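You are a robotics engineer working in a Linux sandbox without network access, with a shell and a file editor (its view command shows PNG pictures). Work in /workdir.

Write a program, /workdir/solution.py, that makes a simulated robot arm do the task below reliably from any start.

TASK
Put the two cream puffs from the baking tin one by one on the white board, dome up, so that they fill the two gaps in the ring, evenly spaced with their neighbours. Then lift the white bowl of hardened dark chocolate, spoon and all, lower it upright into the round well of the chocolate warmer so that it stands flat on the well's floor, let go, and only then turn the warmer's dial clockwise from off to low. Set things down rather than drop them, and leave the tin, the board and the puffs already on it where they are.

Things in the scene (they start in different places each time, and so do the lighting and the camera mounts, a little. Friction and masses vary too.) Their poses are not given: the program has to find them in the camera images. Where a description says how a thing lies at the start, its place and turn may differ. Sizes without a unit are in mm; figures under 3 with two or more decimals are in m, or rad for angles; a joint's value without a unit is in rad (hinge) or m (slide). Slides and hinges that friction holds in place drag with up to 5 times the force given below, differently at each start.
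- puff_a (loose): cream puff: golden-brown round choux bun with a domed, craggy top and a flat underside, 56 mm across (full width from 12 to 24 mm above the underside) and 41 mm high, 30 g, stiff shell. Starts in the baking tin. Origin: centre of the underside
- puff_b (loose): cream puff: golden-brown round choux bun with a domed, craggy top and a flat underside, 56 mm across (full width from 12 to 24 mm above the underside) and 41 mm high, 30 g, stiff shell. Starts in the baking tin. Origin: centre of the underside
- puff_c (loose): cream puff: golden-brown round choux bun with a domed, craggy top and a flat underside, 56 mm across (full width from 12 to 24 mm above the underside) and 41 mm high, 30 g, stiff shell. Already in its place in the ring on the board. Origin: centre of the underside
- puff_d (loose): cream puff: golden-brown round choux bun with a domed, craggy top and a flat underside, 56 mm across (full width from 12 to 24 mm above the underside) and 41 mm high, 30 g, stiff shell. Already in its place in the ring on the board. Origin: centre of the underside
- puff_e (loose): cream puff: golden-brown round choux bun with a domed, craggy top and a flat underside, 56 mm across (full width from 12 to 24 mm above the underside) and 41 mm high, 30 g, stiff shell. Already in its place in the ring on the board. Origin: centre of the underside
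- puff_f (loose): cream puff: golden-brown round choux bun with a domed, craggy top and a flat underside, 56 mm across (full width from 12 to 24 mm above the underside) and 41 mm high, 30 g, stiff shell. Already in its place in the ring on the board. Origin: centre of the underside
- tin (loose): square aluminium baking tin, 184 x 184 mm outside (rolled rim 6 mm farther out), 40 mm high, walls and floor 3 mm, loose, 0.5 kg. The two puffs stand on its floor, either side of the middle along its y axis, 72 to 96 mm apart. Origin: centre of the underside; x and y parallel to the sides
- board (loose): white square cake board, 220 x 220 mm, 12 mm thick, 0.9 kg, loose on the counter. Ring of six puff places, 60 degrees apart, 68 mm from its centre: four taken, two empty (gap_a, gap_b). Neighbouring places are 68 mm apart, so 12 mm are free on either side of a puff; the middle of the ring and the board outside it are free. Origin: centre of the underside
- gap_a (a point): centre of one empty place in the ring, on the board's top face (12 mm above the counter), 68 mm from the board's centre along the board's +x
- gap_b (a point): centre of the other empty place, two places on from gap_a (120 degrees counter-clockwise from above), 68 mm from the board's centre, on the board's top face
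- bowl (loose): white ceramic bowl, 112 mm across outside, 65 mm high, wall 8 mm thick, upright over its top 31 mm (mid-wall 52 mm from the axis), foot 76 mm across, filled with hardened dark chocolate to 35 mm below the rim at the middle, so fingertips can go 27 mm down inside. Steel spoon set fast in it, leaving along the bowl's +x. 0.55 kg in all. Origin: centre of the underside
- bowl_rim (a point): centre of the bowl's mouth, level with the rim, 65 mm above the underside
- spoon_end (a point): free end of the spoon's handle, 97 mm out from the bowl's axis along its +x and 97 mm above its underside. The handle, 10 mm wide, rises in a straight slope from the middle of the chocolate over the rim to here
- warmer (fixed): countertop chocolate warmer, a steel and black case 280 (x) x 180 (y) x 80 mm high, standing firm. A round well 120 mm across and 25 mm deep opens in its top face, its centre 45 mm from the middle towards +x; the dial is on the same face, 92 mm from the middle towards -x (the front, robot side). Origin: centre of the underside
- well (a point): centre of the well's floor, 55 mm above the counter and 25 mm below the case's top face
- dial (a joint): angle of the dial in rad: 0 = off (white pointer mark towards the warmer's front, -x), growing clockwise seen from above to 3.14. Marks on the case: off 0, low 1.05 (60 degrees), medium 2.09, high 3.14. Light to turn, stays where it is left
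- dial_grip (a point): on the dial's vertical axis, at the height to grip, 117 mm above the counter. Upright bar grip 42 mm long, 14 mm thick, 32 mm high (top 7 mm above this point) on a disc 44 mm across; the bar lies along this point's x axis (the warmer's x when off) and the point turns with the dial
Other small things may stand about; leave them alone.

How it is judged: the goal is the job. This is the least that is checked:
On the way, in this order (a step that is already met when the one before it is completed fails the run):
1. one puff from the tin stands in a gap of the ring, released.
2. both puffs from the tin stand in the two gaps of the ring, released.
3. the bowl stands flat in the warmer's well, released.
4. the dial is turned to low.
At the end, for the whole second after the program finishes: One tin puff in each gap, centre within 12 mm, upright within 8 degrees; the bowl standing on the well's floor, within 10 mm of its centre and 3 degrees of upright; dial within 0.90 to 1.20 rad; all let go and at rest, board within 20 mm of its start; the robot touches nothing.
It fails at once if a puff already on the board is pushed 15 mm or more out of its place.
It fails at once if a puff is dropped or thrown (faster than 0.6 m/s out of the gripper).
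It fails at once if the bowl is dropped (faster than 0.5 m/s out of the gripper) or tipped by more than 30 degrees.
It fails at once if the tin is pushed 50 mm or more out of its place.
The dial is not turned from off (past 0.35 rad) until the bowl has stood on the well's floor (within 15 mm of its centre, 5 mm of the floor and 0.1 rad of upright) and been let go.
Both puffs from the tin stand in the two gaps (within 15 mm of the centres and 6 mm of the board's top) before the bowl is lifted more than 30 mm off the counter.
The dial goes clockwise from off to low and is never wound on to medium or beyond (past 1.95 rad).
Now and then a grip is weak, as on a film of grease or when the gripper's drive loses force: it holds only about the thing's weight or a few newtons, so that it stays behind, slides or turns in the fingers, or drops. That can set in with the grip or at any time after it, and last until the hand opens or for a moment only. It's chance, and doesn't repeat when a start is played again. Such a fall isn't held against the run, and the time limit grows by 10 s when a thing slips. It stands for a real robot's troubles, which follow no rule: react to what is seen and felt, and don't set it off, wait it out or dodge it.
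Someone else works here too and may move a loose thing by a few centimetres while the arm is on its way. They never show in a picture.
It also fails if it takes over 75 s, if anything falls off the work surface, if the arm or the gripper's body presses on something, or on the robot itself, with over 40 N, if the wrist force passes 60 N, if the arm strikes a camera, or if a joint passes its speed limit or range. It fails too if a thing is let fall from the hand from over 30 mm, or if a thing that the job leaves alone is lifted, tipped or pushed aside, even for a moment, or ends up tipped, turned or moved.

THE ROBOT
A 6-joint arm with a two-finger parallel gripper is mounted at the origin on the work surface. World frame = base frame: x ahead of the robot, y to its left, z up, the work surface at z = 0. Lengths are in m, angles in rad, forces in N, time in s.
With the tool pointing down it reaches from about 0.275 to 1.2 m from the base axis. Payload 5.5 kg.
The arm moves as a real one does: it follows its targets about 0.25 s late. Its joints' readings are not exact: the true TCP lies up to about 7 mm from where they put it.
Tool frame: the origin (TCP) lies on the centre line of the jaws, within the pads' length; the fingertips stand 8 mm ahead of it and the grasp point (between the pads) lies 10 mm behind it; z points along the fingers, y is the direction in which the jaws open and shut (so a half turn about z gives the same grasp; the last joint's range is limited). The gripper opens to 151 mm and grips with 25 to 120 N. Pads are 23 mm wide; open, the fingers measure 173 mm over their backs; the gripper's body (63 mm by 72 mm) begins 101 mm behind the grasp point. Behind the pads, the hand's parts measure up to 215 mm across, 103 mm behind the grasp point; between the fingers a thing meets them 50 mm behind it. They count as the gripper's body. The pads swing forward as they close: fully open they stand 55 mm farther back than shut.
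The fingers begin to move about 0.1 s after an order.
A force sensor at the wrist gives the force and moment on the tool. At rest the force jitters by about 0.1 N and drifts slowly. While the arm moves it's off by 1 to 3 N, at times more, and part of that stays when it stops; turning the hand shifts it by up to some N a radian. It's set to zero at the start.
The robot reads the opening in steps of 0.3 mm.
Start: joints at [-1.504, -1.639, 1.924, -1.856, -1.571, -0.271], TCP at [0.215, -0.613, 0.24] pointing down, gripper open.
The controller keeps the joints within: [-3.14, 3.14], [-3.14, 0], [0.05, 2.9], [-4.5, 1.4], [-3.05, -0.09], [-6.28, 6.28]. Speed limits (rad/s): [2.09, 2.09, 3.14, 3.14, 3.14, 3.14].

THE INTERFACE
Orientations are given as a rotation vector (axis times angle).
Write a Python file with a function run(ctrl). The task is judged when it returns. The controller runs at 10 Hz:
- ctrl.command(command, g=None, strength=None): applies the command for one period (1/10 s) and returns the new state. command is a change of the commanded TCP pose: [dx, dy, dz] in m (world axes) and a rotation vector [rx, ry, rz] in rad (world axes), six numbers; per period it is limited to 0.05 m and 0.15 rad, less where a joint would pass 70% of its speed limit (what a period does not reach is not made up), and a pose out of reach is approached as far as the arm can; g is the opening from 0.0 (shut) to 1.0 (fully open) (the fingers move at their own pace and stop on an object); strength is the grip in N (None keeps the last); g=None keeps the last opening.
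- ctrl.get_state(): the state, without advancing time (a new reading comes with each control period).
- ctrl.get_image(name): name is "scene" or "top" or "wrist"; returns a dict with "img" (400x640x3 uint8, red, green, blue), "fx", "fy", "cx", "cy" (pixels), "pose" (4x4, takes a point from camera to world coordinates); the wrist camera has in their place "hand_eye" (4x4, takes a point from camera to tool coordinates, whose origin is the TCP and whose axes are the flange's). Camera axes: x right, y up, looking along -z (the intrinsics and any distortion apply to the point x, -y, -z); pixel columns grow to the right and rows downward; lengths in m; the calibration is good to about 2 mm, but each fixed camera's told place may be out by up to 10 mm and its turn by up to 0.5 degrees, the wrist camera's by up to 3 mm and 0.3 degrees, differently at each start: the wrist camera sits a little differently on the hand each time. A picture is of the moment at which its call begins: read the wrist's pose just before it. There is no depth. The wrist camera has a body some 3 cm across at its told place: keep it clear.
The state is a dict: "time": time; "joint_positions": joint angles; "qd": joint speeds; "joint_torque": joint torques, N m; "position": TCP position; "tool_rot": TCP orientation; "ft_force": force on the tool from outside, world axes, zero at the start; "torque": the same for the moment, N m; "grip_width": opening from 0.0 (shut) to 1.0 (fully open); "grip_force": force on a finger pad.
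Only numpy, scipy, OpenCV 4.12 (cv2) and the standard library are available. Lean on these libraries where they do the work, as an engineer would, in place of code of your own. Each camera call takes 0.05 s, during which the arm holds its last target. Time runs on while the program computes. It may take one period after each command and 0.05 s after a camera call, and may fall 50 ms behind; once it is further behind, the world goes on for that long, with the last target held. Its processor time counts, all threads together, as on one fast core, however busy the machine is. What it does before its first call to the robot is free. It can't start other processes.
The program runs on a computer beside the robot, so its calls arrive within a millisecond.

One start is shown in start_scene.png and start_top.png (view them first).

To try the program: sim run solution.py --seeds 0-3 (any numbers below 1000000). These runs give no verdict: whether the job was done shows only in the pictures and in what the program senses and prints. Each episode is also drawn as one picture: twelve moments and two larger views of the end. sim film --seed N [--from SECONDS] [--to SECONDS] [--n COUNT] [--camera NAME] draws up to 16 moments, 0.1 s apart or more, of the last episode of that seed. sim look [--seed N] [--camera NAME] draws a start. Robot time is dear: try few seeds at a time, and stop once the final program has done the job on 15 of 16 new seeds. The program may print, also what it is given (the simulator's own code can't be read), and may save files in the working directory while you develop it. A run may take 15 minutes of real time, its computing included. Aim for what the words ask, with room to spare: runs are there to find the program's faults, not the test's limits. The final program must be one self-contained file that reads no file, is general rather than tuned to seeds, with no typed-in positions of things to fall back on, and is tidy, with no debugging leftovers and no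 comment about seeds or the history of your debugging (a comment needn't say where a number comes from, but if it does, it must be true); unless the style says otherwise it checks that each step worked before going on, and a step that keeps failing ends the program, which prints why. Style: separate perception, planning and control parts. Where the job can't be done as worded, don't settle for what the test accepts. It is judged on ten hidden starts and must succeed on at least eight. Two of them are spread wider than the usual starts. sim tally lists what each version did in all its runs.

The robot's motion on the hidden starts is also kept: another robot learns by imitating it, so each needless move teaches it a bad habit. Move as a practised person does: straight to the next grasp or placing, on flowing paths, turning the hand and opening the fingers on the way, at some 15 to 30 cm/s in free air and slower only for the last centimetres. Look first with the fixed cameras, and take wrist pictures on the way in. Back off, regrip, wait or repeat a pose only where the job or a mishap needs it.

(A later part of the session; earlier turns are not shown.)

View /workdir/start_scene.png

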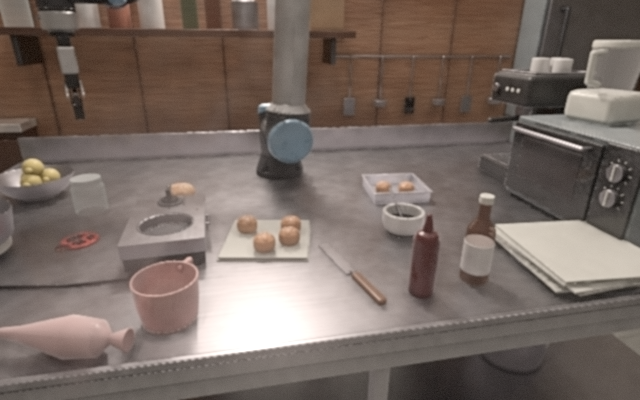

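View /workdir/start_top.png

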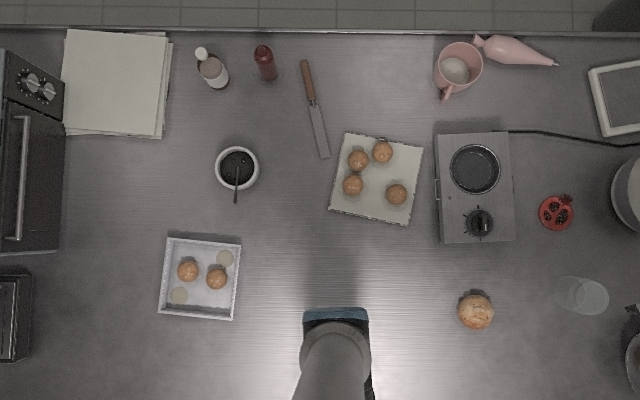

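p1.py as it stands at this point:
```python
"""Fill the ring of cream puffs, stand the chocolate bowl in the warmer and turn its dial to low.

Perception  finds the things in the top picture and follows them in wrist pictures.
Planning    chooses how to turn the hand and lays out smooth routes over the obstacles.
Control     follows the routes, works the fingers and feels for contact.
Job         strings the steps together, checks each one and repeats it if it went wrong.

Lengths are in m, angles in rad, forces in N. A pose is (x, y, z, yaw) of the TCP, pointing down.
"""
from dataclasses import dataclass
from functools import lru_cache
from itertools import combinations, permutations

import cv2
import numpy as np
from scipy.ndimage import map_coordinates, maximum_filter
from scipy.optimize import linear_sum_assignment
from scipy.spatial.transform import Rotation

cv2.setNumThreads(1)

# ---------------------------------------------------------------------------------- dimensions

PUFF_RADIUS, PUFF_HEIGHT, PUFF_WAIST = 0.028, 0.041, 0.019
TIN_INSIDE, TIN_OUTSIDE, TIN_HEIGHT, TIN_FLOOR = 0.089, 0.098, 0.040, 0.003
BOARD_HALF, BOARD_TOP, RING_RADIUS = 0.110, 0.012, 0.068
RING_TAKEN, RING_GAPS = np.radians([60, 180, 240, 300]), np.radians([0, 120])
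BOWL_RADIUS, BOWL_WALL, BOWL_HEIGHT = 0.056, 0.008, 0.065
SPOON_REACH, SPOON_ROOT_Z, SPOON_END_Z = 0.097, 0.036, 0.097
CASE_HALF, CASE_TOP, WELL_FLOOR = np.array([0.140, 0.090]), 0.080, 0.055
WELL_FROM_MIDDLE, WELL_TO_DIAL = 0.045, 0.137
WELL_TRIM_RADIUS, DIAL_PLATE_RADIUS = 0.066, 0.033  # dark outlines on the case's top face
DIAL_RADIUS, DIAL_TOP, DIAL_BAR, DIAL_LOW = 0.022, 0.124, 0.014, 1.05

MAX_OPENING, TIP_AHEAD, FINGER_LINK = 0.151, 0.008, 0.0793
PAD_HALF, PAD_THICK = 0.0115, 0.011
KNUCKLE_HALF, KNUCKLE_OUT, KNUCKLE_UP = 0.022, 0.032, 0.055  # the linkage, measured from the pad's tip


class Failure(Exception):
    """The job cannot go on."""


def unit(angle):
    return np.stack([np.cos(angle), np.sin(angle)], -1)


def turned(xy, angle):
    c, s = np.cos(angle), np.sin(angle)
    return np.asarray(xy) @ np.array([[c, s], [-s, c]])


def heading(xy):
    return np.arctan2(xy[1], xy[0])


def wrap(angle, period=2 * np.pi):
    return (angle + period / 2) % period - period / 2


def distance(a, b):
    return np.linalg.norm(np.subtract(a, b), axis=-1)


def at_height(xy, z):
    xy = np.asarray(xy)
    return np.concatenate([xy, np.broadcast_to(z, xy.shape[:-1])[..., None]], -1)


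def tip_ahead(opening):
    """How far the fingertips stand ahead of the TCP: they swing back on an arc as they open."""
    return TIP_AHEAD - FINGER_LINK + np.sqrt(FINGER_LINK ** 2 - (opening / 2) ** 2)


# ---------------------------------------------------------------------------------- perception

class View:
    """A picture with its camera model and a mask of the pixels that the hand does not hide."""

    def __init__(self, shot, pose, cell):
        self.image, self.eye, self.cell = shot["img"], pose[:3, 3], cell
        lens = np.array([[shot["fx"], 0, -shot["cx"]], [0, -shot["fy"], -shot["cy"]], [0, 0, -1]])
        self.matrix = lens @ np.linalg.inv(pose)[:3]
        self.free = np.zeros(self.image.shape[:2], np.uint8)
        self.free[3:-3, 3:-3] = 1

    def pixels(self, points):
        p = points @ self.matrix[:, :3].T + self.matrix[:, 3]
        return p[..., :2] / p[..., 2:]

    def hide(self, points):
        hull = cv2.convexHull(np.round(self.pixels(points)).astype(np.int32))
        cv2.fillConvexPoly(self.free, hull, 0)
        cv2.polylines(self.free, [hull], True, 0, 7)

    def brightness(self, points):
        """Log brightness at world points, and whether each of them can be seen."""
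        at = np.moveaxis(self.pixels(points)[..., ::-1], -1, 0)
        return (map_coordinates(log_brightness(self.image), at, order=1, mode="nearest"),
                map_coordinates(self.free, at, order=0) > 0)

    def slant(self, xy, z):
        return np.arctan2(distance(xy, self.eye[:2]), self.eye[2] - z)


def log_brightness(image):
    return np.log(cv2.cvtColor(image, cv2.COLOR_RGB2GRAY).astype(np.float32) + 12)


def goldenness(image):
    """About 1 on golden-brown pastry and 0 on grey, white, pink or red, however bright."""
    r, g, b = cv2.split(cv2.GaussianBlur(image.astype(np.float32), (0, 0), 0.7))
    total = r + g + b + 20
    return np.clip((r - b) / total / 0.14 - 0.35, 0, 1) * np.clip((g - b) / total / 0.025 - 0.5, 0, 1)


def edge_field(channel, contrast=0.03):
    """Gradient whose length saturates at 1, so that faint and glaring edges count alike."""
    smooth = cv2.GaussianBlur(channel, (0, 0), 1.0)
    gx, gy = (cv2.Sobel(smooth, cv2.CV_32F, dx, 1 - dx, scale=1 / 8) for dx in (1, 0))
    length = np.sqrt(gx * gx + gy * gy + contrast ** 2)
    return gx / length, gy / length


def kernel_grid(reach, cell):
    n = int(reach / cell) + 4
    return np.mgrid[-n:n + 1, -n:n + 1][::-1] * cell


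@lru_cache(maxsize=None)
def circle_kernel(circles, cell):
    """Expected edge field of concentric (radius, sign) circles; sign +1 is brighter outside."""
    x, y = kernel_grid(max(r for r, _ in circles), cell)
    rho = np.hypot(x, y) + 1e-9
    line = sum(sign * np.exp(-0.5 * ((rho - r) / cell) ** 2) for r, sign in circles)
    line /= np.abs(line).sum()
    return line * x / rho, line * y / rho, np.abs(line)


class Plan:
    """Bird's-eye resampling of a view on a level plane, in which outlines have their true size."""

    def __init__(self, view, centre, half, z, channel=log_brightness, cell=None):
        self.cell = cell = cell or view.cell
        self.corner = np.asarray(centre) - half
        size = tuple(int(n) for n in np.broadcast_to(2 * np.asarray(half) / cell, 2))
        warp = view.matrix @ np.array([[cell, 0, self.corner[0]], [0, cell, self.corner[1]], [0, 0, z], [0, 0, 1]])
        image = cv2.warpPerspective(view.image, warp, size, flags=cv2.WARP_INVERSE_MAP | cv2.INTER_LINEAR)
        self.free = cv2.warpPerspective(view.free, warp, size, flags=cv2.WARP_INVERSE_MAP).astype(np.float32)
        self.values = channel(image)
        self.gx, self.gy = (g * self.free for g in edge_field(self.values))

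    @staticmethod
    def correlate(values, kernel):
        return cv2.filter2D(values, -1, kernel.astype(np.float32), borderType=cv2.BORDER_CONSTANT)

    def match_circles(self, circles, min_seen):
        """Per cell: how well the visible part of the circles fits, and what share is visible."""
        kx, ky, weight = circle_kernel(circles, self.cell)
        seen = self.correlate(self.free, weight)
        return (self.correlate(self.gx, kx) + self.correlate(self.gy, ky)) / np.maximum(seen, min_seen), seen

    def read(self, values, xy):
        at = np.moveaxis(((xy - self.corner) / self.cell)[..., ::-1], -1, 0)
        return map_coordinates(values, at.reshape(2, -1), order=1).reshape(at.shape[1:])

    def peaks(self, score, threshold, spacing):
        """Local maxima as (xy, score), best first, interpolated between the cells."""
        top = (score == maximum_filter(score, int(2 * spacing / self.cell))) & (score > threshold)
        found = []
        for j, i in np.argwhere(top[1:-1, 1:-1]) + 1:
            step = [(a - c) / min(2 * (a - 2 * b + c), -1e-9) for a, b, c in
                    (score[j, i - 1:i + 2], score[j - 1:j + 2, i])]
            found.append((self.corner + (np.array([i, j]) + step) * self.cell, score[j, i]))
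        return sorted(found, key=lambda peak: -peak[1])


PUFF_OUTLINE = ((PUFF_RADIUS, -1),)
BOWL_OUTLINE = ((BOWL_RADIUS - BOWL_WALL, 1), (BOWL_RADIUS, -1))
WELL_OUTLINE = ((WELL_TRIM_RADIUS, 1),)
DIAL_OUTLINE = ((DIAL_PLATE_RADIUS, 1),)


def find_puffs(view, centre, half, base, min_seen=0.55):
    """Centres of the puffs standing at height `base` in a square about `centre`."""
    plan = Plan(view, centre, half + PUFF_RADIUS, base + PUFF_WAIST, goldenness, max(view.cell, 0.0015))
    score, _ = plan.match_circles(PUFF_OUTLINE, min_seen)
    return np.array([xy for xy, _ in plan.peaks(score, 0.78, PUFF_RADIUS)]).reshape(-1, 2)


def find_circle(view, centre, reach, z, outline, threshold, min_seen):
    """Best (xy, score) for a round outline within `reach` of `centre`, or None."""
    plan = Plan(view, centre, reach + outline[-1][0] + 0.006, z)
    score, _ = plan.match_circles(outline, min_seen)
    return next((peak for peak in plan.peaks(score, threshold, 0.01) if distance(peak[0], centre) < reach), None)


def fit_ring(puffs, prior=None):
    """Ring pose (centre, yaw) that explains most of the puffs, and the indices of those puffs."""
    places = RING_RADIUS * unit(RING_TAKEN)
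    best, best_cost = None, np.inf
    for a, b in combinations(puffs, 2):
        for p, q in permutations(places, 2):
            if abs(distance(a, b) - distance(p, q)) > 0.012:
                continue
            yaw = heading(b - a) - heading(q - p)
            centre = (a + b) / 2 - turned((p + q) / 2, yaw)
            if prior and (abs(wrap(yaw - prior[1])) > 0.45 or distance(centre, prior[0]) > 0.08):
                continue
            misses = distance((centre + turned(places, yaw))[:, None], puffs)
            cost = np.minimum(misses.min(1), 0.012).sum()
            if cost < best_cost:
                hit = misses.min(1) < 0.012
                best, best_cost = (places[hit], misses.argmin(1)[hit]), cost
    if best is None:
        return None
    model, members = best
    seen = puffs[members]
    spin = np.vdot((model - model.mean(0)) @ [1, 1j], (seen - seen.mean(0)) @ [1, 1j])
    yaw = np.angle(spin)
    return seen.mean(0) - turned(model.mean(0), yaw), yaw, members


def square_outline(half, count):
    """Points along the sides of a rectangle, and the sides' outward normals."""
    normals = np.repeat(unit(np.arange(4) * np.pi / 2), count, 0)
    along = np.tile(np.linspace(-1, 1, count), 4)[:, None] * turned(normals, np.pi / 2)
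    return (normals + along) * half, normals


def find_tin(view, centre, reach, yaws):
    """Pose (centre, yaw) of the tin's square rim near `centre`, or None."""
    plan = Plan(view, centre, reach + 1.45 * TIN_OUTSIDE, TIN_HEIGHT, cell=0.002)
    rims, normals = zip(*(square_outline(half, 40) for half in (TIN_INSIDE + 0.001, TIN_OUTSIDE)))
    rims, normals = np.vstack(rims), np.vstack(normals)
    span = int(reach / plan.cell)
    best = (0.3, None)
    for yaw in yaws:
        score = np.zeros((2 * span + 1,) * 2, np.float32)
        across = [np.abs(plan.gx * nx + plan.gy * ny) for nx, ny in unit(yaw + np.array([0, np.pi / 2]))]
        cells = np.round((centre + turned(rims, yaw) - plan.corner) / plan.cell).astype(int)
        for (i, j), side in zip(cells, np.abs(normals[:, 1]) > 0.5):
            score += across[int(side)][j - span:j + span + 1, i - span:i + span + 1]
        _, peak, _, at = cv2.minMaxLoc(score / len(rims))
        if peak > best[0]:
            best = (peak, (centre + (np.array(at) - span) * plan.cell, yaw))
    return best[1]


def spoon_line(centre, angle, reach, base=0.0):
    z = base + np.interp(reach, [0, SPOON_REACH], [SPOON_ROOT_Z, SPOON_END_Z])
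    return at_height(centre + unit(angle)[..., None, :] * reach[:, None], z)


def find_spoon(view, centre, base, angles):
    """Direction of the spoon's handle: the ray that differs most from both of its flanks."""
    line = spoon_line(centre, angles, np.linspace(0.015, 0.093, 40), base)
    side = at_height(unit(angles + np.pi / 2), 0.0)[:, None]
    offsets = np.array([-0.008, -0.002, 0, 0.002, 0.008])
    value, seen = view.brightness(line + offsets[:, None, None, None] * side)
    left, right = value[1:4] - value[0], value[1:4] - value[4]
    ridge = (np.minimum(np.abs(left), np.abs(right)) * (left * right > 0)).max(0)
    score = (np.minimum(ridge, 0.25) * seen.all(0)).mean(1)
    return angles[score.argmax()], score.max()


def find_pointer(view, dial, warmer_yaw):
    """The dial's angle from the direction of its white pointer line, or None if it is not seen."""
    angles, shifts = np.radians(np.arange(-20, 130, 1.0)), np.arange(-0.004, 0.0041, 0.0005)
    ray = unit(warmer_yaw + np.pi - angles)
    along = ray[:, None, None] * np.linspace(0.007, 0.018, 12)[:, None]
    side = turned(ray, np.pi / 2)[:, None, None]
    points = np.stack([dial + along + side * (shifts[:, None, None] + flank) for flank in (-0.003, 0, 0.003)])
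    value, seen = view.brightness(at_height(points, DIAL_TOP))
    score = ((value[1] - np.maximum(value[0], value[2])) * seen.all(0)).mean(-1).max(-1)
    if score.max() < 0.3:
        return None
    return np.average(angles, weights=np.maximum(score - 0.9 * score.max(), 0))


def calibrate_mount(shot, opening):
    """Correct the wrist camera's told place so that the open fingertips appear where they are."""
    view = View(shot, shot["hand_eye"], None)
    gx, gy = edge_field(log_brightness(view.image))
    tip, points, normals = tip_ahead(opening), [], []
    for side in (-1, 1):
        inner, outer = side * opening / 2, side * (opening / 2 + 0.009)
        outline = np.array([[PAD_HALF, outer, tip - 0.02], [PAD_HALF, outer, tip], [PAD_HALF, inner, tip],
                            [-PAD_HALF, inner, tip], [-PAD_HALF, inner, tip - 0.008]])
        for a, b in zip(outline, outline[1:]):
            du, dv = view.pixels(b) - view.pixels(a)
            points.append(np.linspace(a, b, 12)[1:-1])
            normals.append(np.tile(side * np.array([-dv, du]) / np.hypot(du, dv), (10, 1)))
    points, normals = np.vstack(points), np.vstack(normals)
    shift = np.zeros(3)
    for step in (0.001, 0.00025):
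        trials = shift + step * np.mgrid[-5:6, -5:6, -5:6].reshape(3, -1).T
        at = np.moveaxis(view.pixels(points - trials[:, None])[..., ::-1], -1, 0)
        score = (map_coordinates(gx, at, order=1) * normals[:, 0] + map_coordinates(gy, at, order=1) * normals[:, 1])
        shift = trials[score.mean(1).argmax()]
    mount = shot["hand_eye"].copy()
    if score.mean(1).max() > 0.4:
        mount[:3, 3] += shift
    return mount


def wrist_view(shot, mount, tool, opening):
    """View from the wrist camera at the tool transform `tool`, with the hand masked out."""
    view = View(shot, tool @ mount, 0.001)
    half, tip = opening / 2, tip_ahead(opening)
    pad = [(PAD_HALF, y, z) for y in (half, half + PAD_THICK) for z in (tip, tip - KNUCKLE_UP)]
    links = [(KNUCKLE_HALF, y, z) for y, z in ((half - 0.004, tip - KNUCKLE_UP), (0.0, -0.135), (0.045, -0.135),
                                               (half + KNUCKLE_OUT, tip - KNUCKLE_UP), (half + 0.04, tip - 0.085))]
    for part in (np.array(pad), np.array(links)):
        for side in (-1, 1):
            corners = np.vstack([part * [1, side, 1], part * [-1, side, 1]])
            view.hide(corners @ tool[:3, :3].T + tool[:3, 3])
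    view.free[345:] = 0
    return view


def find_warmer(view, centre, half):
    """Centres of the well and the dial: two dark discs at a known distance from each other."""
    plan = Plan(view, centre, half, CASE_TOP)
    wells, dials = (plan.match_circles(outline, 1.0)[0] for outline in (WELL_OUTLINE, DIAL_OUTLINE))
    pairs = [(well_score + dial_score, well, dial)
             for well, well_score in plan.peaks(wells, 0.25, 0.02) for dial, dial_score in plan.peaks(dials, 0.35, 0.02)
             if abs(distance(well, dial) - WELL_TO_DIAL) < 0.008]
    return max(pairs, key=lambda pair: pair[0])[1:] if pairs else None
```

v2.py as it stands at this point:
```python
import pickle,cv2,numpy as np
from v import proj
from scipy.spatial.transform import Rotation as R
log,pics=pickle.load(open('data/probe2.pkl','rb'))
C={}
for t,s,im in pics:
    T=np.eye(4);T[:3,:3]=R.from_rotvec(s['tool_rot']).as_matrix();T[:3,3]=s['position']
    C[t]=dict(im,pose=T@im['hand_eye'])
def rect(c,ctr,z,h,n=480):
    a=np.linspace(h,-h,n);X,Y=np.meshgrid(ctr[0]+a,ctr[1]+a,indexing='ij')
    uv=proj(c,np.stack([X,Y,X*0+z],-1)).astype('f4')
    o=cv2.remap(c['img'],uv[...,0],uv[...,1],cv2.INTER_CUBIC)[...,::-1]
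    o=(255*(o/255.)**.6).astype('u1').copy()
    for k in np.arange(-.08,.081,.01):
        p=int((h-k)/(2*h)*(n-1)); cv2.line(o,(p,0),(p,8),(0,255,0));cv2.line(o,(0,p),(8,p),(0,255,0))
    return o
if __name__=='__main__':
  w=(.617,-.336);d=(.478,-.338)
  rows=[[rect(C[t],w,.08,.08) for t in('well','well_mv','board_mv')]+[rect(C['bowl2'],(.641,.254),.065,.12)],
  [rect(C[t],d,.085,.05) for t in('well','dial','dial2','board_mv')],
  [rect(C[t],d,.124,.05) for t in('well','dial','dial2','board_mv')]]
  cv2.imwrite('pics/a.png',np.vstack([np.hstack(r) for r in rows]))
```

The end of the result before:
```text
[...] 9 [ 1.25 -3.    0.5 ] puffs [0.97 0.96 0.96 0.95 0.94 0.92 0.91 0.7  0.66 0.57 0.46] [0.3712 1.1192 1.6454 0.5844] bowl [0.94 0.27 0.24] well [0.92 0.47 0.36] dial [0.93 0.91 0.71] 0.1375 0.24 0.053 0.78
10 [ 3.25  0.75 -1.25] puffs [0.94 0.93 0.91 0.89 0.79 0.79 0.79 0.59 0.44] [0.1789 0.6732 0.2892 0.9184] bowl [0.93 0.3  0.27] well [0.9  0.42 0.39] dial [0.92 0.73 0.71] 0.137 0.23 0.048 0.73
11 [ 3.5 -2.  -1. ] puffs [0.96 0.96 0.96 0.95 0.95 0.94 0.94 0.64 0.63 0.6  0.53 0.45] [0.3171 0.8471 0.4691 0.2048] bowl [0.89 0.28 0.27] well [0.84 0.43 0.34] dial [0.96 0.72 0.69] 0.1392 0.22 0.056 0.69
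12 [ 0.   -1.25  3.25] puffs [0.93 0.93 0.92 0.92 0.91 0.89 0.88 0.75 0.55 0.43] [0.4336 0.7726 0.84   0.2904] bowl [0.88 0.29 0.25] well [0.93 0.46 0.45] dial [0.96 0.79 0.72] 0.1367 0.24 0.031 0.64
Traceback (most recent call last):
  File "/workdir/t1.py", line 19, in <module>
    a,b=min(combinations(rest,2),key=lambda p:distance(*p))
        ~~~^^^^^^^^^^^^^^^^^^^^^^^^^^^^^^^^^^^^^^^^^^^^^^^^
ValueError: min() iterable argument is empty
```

```bash
cd /workdir; cat > t2.py <<'E'
import pickle
from p1 import *
ims=[]
for i in (0,5,8,10,12,13,14,15):
    d=pickle.load(open(f'data/s{i}.pkl','rb')); im=d['top']['img']
    f=cv2.GaussianBlur(im.astype('f4'),(0,0),.7)[100:350,130:520]; r,g,b=cv2.split(f);t=r+g+b+20
    print(i,np.median(((r-b)/t)).round(3),np.median((g-b)/t).round(3),np.percentile((r-b)/t,[99,99.5]).round(2))
    ims.append(np.hstack([f[...,::-1]]+[np.dstack([x]*3) for x in (np.clip((r-b)/t*800+30,0,255),np.clip((g-b)/t*2000+30,0,255),goldenness(im)[100:350,130:520]*255)]))
cv2.imwrite('pics/a.png',np.vstack(ims))
E
python3 t2.py
```

View /workdir/pics/a.png

```text
0 0.005 0.001 [0.16 0.17]
5 0.002 -0.011 [0.16 0.16]
8 -0.001 -0.005 [0.16 0.17]
10 -0.005 -0.006 [0.14 0.15]
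12 0.002 0.006 [0.15 0.16]
13 0.005 0.007 [0.14 0.15]
14 0.007 -0.002 [0.16 0.17]
15 0.007 0.003 [0.13 0.14]
[ WARN:0@0.565] global loadsave.cpp:1063 imwrite_ Unsupported depth image for selected encoder is fallbacked to CV_8U.
```

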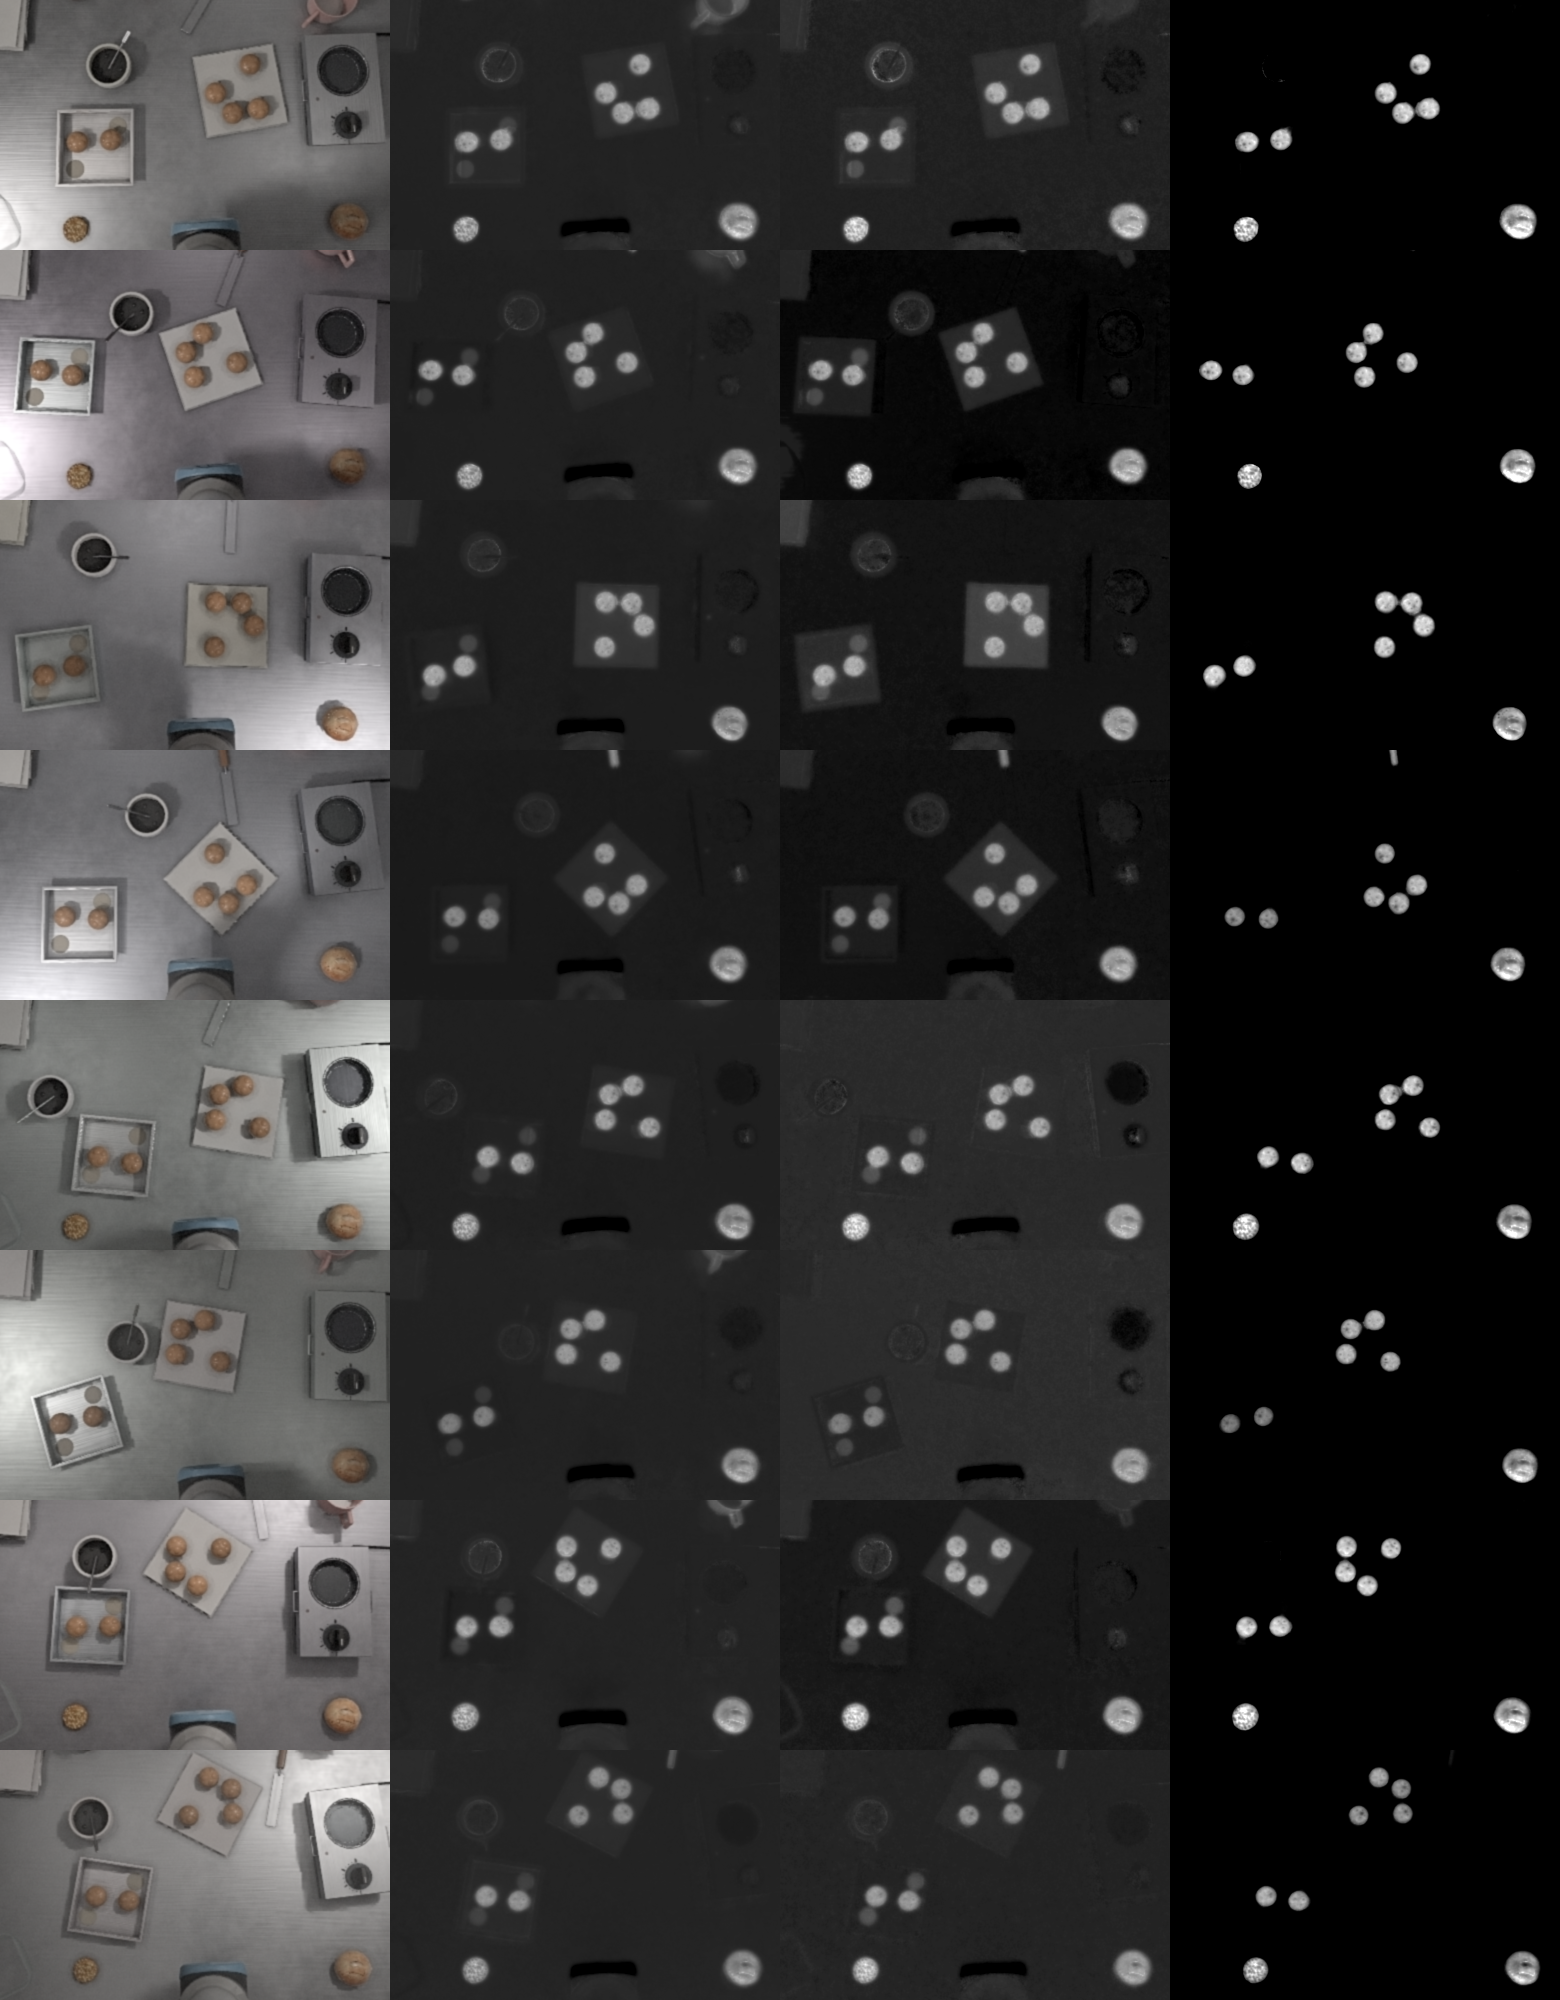

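```bash
cd /workdir; python3 - <<'E'
s=open('p1.py').read()
a=s.index('def goldenness');b=s.index('def edge_field')
s=s[:a]+'''def goldenness(image):
    """About 1 on golden-brown pastry and 0 on grey or white, however bright."""
    r, g, b = cv2.split(image.astype(np.float32))
    return 6 * (r - b) / (r + g + b + 20)


'''+s[b:]
s=s.replace('''    return np.array([xy for xy, _ in plan.peaks(score, 0.78, PUFF_RADIUS)]).reshape(-1, 2)''','''    golden = cv2.blur(plan.values * plan.free, (15, 15)) > 0.4 * cv2.blur(plan.free, (15, 15))
    return np.array([xy for xy, _ in plan.peaks(score * golden, 0.7, PUFF_RADIUS)]).reshape(-1, 2)''')
open('p1.py','w').write(s)
E
python3 t1.py
```

```text
0 [ 2.75 -2.5   1.25] puffs [0.97 0.97 0.96 0.96 0.96 0.94 0.92 0.84 0.78 0.7  0.61 0.53 0.5  0.45 0.41 0.41] [0.1922 0.3867 0.9124 1.0725] bowl [0.95 0.27 0.26] well [0.9  0.4  0.37] dial [0.93 0.92 0.69] 0.1374 0.24 0.046 0.73
1 [2.5  0.75 1.  ] puffs [0.97 0.97 0.96 0.96 0.95 0.94 0.92 0.91 0.79 0.66 0.64 0.58 0.57 0.53 0.46 0.44 0.44 0.41 0.41 0.4 ] [0.1865 0.1891 0.1551 0.1442] bowl [0.95 0.26 0.23] well [0.91 0.39 0.36] dial [0.9  0.63 0.63] 0.1358 0.22 0.035 0.56
2 [ 3.25 -2.5   0.25] puffs [0.97 0.97 0.97 0.97 0.96 0.94 0.92 0.79 0.74 0.71 0.64 0.6  0.56 0.56 0.55 0.47 0.43 0.42] [0.4239 0.3721 0.5073 0.4622] bowl [0.82 0.3  0.25] well [0.84 0.48 0.43] dial [0.94 0.65 0.65] 0.1394 0.25 0.032 0.76
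3 [ 1. -2.  1.] puffs [0.97 0.96 0.96 0.96 0.96 0.95 0.88 0.83 0.77 0.65 0.62 0.6  0.56 0.5  0.49 0.49 0.45 0.43 0.42] [0.3489 0.5117 0.3857 0.2737] bowl [0.58 0.28 0.28] well [0.92 0.55 0.42] dial [0.92 0.69 0.65] 0.1378 0.23 0.04 0.76
4 [-1.   -1.25 -2.25] puffs [0.97 0.97 0.96 0.96 0.96 0.96 0.92 0.86 0.68 0.65 0.65 0.64 0.61 0.54 0.53 0.51 0.49] [0.528  0.371  0.2204 0.2467] bowl [0.91 0.27 0.26] well [0.89 0.35 0.35] dial [0.95 0.65 0.63] 0.1366 0.25 0.046 0.72
5 [-0.75 -2.   -1.25] puffs [0.97 0.97 0.96 0.96 0.96 0.95 0.92 0.85 0.77 0.69 0.63 0.61 0.57 0.5  0.44 0.43 0.41] [0.585  0.4726 0.3414 0.4173] bowl [0.94 0.28 0.26] well [0.85 0.45 0.43] dial [0.95 0.81 0.73] 0.1375 0.25 0.051 0.81
6 [ 1.5  -2.    2.25] puffs [0.96 0.96 0.96 0.96 0.95 0.95 0.87 0.74 0.58 0.58 0.52] [0.1128 0.3508 0.3122 0.0689] bowl [0.91 0.31 0.27] well [0.9  0.42 0.35] dial [0.93 0.74 0.67] 0.1387 0.25 0.038 0.6
7 [ 1.   -0.75  3.  ] puffs [0.97 0.97 0.97 0.96 0.96 0.94 0.9  0.88 0.78 0.67 0.65 0.55 0.51 0.5  0.48 0.48 0.48 0.42] [0.3041 0.178  0.3216 0.4008] bowl [0.88 0.28 0.27] well [0.88 0.41 0.36] dial [0.94 0.71 0.71] 0.1362 0.24 0.036 0.73
8 [ 1.25 -0.25  2.25] puffs [0.97 0.97 0.97 0.96 0.95 0.94 0.93 0.69 0.68 0.65 0.61 0.58 0.57 0.57 0.47 0.45 0.41] [0.3674 0.7653 1.095  0.7948] bowl [0.91 0.27 0.27] well [0.86 0.41 0.39] dial [0.95 0.7  0.69] 0.1408 0.25 0.044 0.68
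9 [ 1.25 -3.    0.5 ] puffs [0.97 0.96 0.96 0.96 0.94 0.91 0.91 0.87 0.76 0.66 0.63 0.55 0.53 0.52 0.52 0.45 0.41] [0.5908 2.1318 2.6774 0.3168] bowl [0.94 0.27 0.24] well [0.92 0.47 0.36] dial [0.93 0.91 0.71] 0.1375 0.24 0.05 0.74
10 [ 3.25  0.75 -1.25] puffs [0.96 0.96 0.95 0.95 0.95 0.94 0.92 0.79 0.7  0.67 0.61 0.61 0.6  0.51 0.5  0.47 0.44 0.41 0.41 0.41] [0.2794 0.3066 0.3794 0.0975] bowl [0.93 0.3  0.27] well [0.9  0.42 0.39] dial [0.92 0.73 0.71] 0.137 0.23 0.044 0.7
11 [ 3.5 -2.  -1. ] puffs [0.96 0.96 0.96 0.96 0.96 0.94 0.93 0.9  0.69 0.66 0.64 0.62 0.61 0.55 0.53 0.43] [0.5203 0.6544 1.1436 0.3768] bowl [0.89 0.28 0.27] well [0.84 0.43 0.34] dial [0.96 0.72 0.69] 0.1392 0.22 0.048 0.67
12 [ 0.   -1.25  3.25] puffs [0.96 0.96 0.96 0.96 0.96 0.92 0.9  0.87 0.75 0.59 0.57 0.57 0.54 0.47 0.47 0.46 0.45 0.41] [0.1164 1.3971 2.1526 0.817 ] bowl [0.88 0.29 0.25] well [0.93 0.46 0.45] dial [0.96 0.79 0.72] 0.1367 0.24 0.044 0.78
13 [ 1.  -3.5  2. ] puffs [0.96 0.96 0.95 0.95 0.94 0.93 0.88 0.74 0.68 0.6  0.53 0.5  0.5  0.48 0.48 0.42 0.4 ] [0.4714 0.6642 0.6335 0.4924] bowl [0.65 0.31 0.24] well [0.9  0.53 0.38] dial [0.95 0.7  0.68] 0.1383 0.25 0.045 0.71
14 [ 3.5  -3.5  -2.25] puffs [0.97 0.97 0.97 0.96 0.96 0.96 0.91 0.85 0.77 0.74 0.56 0.55 0.5  0.48 0.41] [0.3653 0.089  0.4987 0.2086] bowl [0.94 0.25 0.24] well [0.89 0.48 0.46] dial [0.96 0.77 0.67] 0.1363 0.24 0.043 0.76
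15 [0.75 1.   2.75] puffs [0.96 0.95 0.95 0.94 0.94 0.94 0.88 0.84 0.73 0.66 0.56 0.56 0.48 0.45 0.43 0.43] [0.3007 0.3904 0.1611 0.2169] bowl [0.88 0.26 0.24] well [0.93 0.5  0.43] dial [0.94 0.76 0.7 ] 0.1376 0.18 0.042 0.77
open None None None None [] [] 0.073
well_mv (array([ 0.6178, -0.3367]), np.float32(0.67121506)) (array([ 0.4787, -0.3465]), np.float32(0.7529237)) 0.1814629214681331 None [] [] 0.082
well (array([ 0.6166, -0.337 ]), np.float32(0.6878971)) (array([ 0.4783, -0.3423]), np.float32(0.72349226)) -0.022890368079111167 None [] [ 0.6428 -0.113 ] 0.082
dial_mv (array([ 0.6153, -0.3363]), np.float32(0.65880877)) (array([ 0.4773, -0.3412]), np.float32(0.7647093)) -0.0001839203777977452 None [] [ 0.6407 -0.099 ] 0.074
dial (array([ 0.613 , -0.3372]), np.float32(0.910073)) (array([ 0.4762, -0.3424]), np.float32(0.7208129)) -0.013099049496249161 None [] [ 0.5222 -0.1252  0.5122 -0.0641] 0.081
dial2_mv (array([ 0.613 , -0.3373]), np.float32(0.90727466)) (array([ 0.4768, -0.3429]), np.float32(0.71035093)) -0.02639400476711243 None [] [ 0.5223 -0.125 ] 0.082
dial2 (array([ 0.6132, -0.3378]), np.float32(0.9109449)) (array([ 0.4768, -0.3427]), np.float32(0.7566335)) 0.09436553701599035 None [] [ 0.5229 -0.1313] 0.083
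shut_mv (array([ 0.6131, -0.3377]), np.float32(0.90907776)) (array([ 0.4772, -0.3434]), np.float32(0.87000203)) None None [] [ 0.5218 -0.1204] 0.081
shut (array([ 0.6131, -0.3373]), np.float32(0.90535754)) (array([ 0.4766, -0.3429]), np.float32(0.8114742)) None None [] [ 0.5221 -0.1244] 0.078
board_mv (array([ 0.6133, -0.3384]), np.float32(0.7852841)) (array([ 0.4773, -0.344 ]), np.float32(0.7641247)) None None [] [ 0.6413 -0.1058  0.5215 -0.1264  0.5101 -0.0582  0.5622 -0.0115] 0.079
board (array([ 0.6138, -0.3377]), np.float32(0.90150315)) (array([ 0.4761, -0.3427]), np.float32(0.7104229)) None None [] [ 0.6397 -0.1094  0.5227 -0.1292  0.5625 -0.0165  0.5096 -0.0609] 0.081
bowl_mv None None None (array([0.6352, 0.2594]), np.float32(0.4043927)) [0.4461 0.3346 0.4381 0.2584] [ 0.5621 -0.0203  0.638  -0.1145] 0.067
bowl None None None (array([0.6337, 0.2567]), np.float32(0.9075745)) [0.4313 0.3417 0.446  0.2547] [] 0.073
bowl2_mv None None None (array([0.6337, 0.2566]), np.float32(0.8985916)) [0.444 0.34 ] [] 0.066
bowl2 None None None (array([0.6338, 0.2564]), np.float32(0.89401734)) [] [] 0.07
tin_mv None None None (array([0.6345, 0.2563]), np.float32(0.86074615)) [0.4333 0.3396] [] 0.07
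tin None None None (array([0.6352, 0.2553]), np.float32(0.8474839)) [0.4395 0.3374 0.4446 0.2501] [] 0.067
tin2_mv None None None (array([0.635 , 0.2554]), np.float32(0.84936845)) [0.4393 0.3372 0.4445 0.2501] [] 0.069
tin2 None None None (array([0.6359, 0.2554]), np.float32(0.85237217)) [0.4398 0.3371 0.4455 0.2489] [] 0.071
```

```bash
cd /workdir; python3 - <<'E'
s=open('p1.py').read()
s=s.replace("PUFF_RADIUS, PUFF_HEIGHT, PUFF_WAIST = 0.028, 0.041, 0.019","PUFF_RADIUS, PUFF_HEIGHT, PUFF_WAIST, PUFF_BAND = 0.028, 0.041, 0.018, 0.012")
s=s.replace('''    def slant(self, xy, z):
        return np.arctan2(distance(xy, self.eye[:2]), self.eye[2] - z)
''','''    def lean(self, xy, z):
        """Sideways run of the line of sight to a point, per unit of height."""
        return (xy - self.eye[:2]) / (self.eye[2] - z)

    def rescaled(self, xy, z, scale):
        """Where a thing really is that looked `scale` times its size when taken to be at (xy, z)."""
        return self.eye + (at_height(xy, z) - self.eye) / scale
''')
a=s.index('def edge_field');b=s.index('def kernel_grid')
s=s[:a]+'''def gradient(channel):
    smooth = cv2.GaussianBlur(channel, (0, 0), 1.0)
    return np.stack([cv2.Sobel(smooth, cv2.CV_32F, dx, 1 - dx, scale=1 / 8) for dx in (1, 0)])


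def saturated(slope, contrast=0.03):
    """Gradient whose length levels off at 1, so that faint and glaring edges count alike."""
    return slope / np.sqrt((slope * slope).sum(0) + contrast ** 2)


'''+s[b:]
s=s.replace("        self.gx, self.gy = (g * self.free for g in edge_field(self.values))","        self.slope = gradient(self.values) * self.free\n        self.gx, self.gy = saturated(self.slope)")
s=s.replace("gx, gy = edge_field(log_brightness(view.image))","gx, gy = saturated(gradient(log_brightness(view.image)))")
s=s.replace('''        """Per cell: how well the visible part of the circles fits, and what share is visible."""''','''        """Per cell, how well the visible part of the circles fits there."""''')
s=s.replace("/ np.maximum(seen, min_seen), seen","/ np.maximum(seen, min_seen)")
s=s.replace("score, _ = plan.match","score = plan.match").replace("plan.match_circles(outline, 1.0)[0]","plan.match_circles(outline, 1.0)")
s=s.replace('''

PUFF_OUTLINE =''','''
    def trace(self, centre, circles, stretch=(0.0, 0.0), play=0.004):
        """Fit the centre and size of round outlines, drawn out by +-`stretch`, to the edges near them."""
        rays = unit(np.linspace(0, 2 * np.pi, 72, endpoint=False))
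        steps = np.linspace(-play, play, 33)
        response, seen = 0, True
        for radius, sign in circles:
            reach = radius + np.abs(rays @ stretch)[:, None] + steps
            xy = centre + reach[..., None] * rays[:, None]
            response += sign * (self.read(self.slope[0], xy) * rays[:, :1] + self.read(self.slope[1], xy) * rays[:, 1:])
            seen &= self.read(self.free, xy).min(1) > 0.5
        good = seen & (response.max(1) > 0.01)
        design, misses = np.c_[rays, np.ones(len(rays))][good], steps[response.argmax(1)][good]
        fit = np.zeros(3)
        for spread in (0.004, 0.002, 0.001, 0.0007, 0.0007):
            weight = 1 / (1 + ((misses - design @ fit) / spread) ** 2)
            fit = np.linalg.solve(design.T * weight @ design + np.diag([0.1, 0.1, 1.0]), design.T * weight @ misses)
        return Sighting(centre + fit[:2], 1 + fit[2] / np.mean([r for r, _ in circles]), good.mean())


@dataclass
class Sighting:
    xy: np.ndarray
    scale: float  # apparent size over true size
    seen: float   # share of the outline that was visible


PUFF_OUTLINE =''')
s=s.replace('''    return np.array([xy for xy, _ in plan.peaks(score * golden, 0.7, PUFF_RADIUS)]).reshape(-1, 2)''','''    return np.array([plan.trace(xy, PUFF_OUTLINE, view.lean(xy, base + PUFF_WAIST) * PUFF_BAND / 2, 0.006).xy
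                     for xy, _ in plan.peaks(score * golden, 0.7, PUFF_RADIUS)]).reshape(-1, 2)''')
s=s.replace('''"""Best (xy, score) for a round outline within `reach` of `centre`, or None."""''','''"""Sighting of a round outline at height `z` within `reach` of `centre`, or None."""''')
s=s.replace('''    return next((peak for peak in plan.peaks(score, threshold, 0.01) if distance(peak[0], centre) < reach), None)''','''    return next((plan.trace(xy, outline, play=0.003) for xy, _ in plan.peaks(score, threshold, 0.01)
                 if distance(xy, centre) < reach), None)''')
s=s.replace("reach + outline[-1][0] + 0.006, z)","reach + outline[-1][0] + 0.008, z)")
open('p1.py','w').write(s)
E
cat > t3.py <<'E'
import pickle,time
from p1 import *
np.set_printoptions(precision=4,suppress=True,linewidth=200)
log,pics=pickle.load(open('data/probe2.pkl','rb'))
m=calibrate_mount(pics[0][2],.151*pics[0][1]['grip_width'])
for dz in (0,-.006):
 print(dz)
 for t,s,im in pics:
    T=np.eye(4);T[:3,:3]=Rotation.from_rotvec(s['tool_rot']).as_matrix();T[:3,3]=s['position']+[0,0,dz]
    v=wrist_view(im,m,T,s['grip_width']*.151)
    f=lambda g,z: g and (v.rescaled(g.xy,z,g.scale),g.xy,round(float(g.seen),2))
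    dl=find_circle(v,np.array([.478,-.338]),.03,.08,DIAL_OUTLINE,.4,.4)
    P=find_puffs(v,np.array([.575,-.08]),.13,.012); r=fit_ring(P) if len(P)>2 else None
    print(t,*[x for x in ('W',f(find_circle(v,np.array([.617,-.336]),.03,.08,WELL_OUTLINE,.4,.3),.08),'D',f(dl,.08),dl and find_pointer(v,dl.xy,.04),'B',f(find_circle(v,np.array([.641,.254]),.06,.065,BOWL_OUTLINE,.25,.5),.065),find_puffs(v,np.array([.45,.3]),.1,.003).ravel(),P.ravel(),r and distance(P,r[0])) if x is not None])
E
python3 t3.py | sed 's/array//g'
```

```text
0
open W D B [] []
well_mv W (([ 0.6157, -0.3379,  0.0845]), ([ 0.6179, -0.3353]), 0.67) D (([ 0.4791, -0.3404,  0.0739]), ([ 0.4784, -0.3438]), 1.0) 0.0328453275470379 B [] []
well W (([ 0.6164, -0.3376,  0.0826]), ([ 0.6165, -0.3369]), 1.0) D (([ 0.4815, -0.3448,  0.0933]), ([ 0.4772, -0.3417]), 0.99) -0.006081397095149761 B [] [ 0.6415 -0.1099]
dial_mv W (([ 0.6152, -0.3369,  0.0825]), ([ 0.6153, -0.3364]), 0.92) D (([ 0.48  , -0.3433,  0.0914]), ([ 0.4762, -0.3411]), 0.81) 0.017080774440794675 B [] [ 0.641  -0.1025]
dial W (([ 0.6139, -0.3373,  0.08  ]), ([ 0.6139, -0.3373]), 0.43) D (([ 0.4787, -0.3428,  0.0939]), ([ 0.475 , -0.3421]), 0.99) 0.0035628405706021166 B [] [ 0.5226 -0.1261  0.5125 -0.0602]
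dial2_mv W (([ 0.6139, -0.3373,  0.0797]), ([ 0.6138, -0.3374]), 0.43) D (([ 0.4787, -0.3428,  0.0926]), ([ 0.4752, -0.3422]), 0.99) -0.006060397941120176 B [] [ 0.5225 -0.1258]
dial2 W (([ 0.6139, -0.3377,  0.0795]), ([ 0.6138, -0.3378]), 0.4) D (([ 0.4785, -0.343 ,  0.0896]), ([ 0.4753, -0.3425]), 0.74) 0.023093804422039267 B [] [ 0.5228 -0.13  ]
shut_mv W (([ 0.6139, -0.3376,  0.0794]), ([ 0.6138, -0.3377]), 0.4) D (([ 0.4784, -0.3431,  0.0885]), ([ 0.4757, -0.3426]), 0.68) B [] [ 0.5224 -0.1258]
shut W (([ 0.6138, -0.3374,  0.0797]), ([ 0.6138, -0.3374]), 0.43) D (([ 0.4785, -0.3429,  0.0916]), ([ 0.4751, -0.3424]), 0.83) B [] [ 0.5225 -0.1255]
board_mv W (([ 0.6143, -0.3378,  0.0819]), ([ 0.6143, -0.3384]), 0.65) D (([ 0.4808, -0.3394,  0.0934]), ([ 0.4749, -0.3437]), 0.65) B [] [ 0.6415 -0.107   0.5216 -0.1264  0.5105 -0.0588  0.5637 -0.0141] [0.0706 0.0693 0.069  0.0694]
board W (([ 0.6141, -0.3381,  0.0808]), ([ 0.614 , -0.3386]), 0.47) D (([ 0.4763, -0.3426,  0.0807]), ([ 0.4759, -0.3431]), 0.72) B [] [ 0.6396 -0.1094  0.5204 -0.1286  0.563  -0.0169  0.5099 -0.0613] [0.0699 0.0692 0.0691 0.0685]
bowl_mv W D B (([0.6347, 0.2568, 0.0693]), ([0.6338, 0.2585]), 0.68) [0.4397 0.2545 0.4428 0.3387] [ 0.5631 -0.0202  0.6385 -0.1135]
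bowl W D B (([0.6335, 0.2566, 0.0653]), ([0.6334, 0.2566]), 1.0) [0.4337 0.3402 0.4453 0.2541] []
bowl2_mv W D B (([0.6336, 0.2566, 0.0654]), ([0.6335, 0.2565]), 1.0) [0.4373 0.336 ] []
bowl2 W D B (([0.6341, 0.2565, 0.0661]), ([0.6338, 0.2563]), 1.0) [] []
tin_mv W D B (([0.6344, 0.256 , 0.0654]), ([0.6344, 0.2559]), 0.79) [0.4354 0.339 ] []
tin W D B (([0.6354, 0.2553, 0.0652]), ([0.6355, 0.2552]), 0.79) [0.4392 0.3372 0.4449 0.2502] []
tin2_mv W D B (([0.6353, 0.2553, 0.065 ]), ([0.6352, 0.2553]), 0.79) [0.4391 0.337  0.4448 0.2502] []
tin2 W D B (([0.636 , 0.2554, 0.0655]), ([0.6363, 0.2551]), 0.32) [0.4395 0.3368 0.4462 0.2495] []
-0.006
open W D B [] []
well_mv W (([ 0.6154, -0.3381,  0.0793]), ([ 0.6151, -0.3385]), 0.67) D (([ 0.4794, -0.3408,  0.0676]), ([ 0.478 , -0.3477]), 1.0) 0.03269208920204593 B [] []
well W (([ 0.6163, -0.3376,  0.0767]), ([ 0.6161, -0.3384]), 1.0) D (([ 0.4814, -0.3447,  0.0871]), ([ 0.4792, -0.3431]), 1.0) -0.004656601641631535 B [] [ 0.6406 -0.1144]
dial_mv W (([ 0.6151, -0.3369,  0.0768]), ([ 0.615 , -0.3376]), 0.9) D (([ 0.4801, -0.3434,  0.0863]), ([ 0.478 , -0.3422]), 0.79) -0.022169194820613525 B [] [ 0.6397 -0.1075]
dial W (([ 0.614 , -0.3374,  0.0767]), ([ 0.6136, -0.3376]), 0.43) D (([ 0.4786, -0.3427,  0.0876]), ([ 0.4765, -0.3424]), 1.0) 0.01945030169252962 B [] [ 0.5236 -0.1302  0.5136 -0.0642]
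dial2_mv W (([ 0.614 , -0.3375,  0.0761]), ([ 0.6135, -0.3377]), 0.43) D (([ 0.4788, -0.3428,  0.088 ]), ([ 0.4766, -0.3425]), 0.99) 0.0012990244058758114 B [] [ 0.5235 -0.1301]
dial2 W (([ 0.6142, -0.3379,  0.0762]), ([ 0.6136, -0.3381]), 0.4) D (([ 0.4787, -0.343 ,  0.0848]), ([ 0.4771, -0.3427]), 0.71) 0.09999513402220762 B [] [ 0.524  -0.1333]
shut_mv W (([ 0.6141, -0.3378,  0.076 ]), ([ 0.6135, -0.3381]), 0.4) D (([ 0.4786, -0.3432,  0.0834]), ([ 0.4775, -0.343 ]), 0.67) B [] [ 0.5233 -0.1298]
shut W (([ 0.614 , -0.3375,  0.0766]), ([ 0.6136, -0.3377]), 0.43) D (([ 0.4787, -0.343 ,  0.0864]), ([ 0.4769, -0.3427]), 0.82) B [] [ 0.5235 -0.1299]
board_mv W (([ 0.6145, -0.3373,  0.0773]), ([ 0.6145, -0.3365]), 0.65) D (([ 0.4821, -0.338 ,  0.0917]), ([ 0.477 , -0.3418]), 0.65) B [] [ 0.6413 -0.109   0.5231 -0.1282  0.5123 -0.0618  0.5645 -0.0178] [0.0693 0.0685 0.0681 0.0683]
board W (([ 0.6147, -0.337 ,  0.077 ]), ([ 0.6152, -0.3348]), 0.47) D (([ 0.4775, -0.3412,  0.0769]), ([ 0.4793, -0.3388]), 0.71) B [] [ 0.5229 -0.1284  0.5647 -0.0184  0.64   -0.1094  0.5125 -0.0619] [0.0682 0.068  0.0683 0.0676]
bowl_mv W D B (([0.6349, 0.2564, 0.0642]), ([0.6351, 0.2561]), 0.71) [0.4468 0.3355 0.444  0.2517] [ 0.5656 -0.0178  0.6398 -0.1093]
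bowl W D B (([0.6336, 0.2567, 0.0596]), ([0.635 , 0.2575]), 1.0) [0.4386 0.3387 0.4502 0.255 ] []
bowl2_mv W D B (([0.6337, 0.2567, 0.0595]), ([0.6351, 0.2575]), 1.0) [0.4426 0.3359] []
bowl2 W D B (([0.6341, 0.2566, 0.0602]), ([0.6357, 0.2575]), 1.0) [] []
tin_mv W D B (([0.6343, 0.2562, 0.0597]), ([0.6341, 0.2579]), 0.81) [0.4392 0.3389] []
tin W D B (([0.6353, 0.2555, 0.0594]), ([0.6323, 0.2579]), 0.79) [0.4398 0.3382 0.4453 0.2527] []
tin2_mv W D B (([0.6351, 0.2555, 0.0592]), ([0.6319, 0.2581]), 0.79) [0.4397 0.338  0.4452 0.2528] []
tin2 W D B (([0.6348, 0.2568, 0.0621]), ([0.6326, 0.2585]), 0.32) [0.4403 0.3381 0.4468 0.2525] []
```

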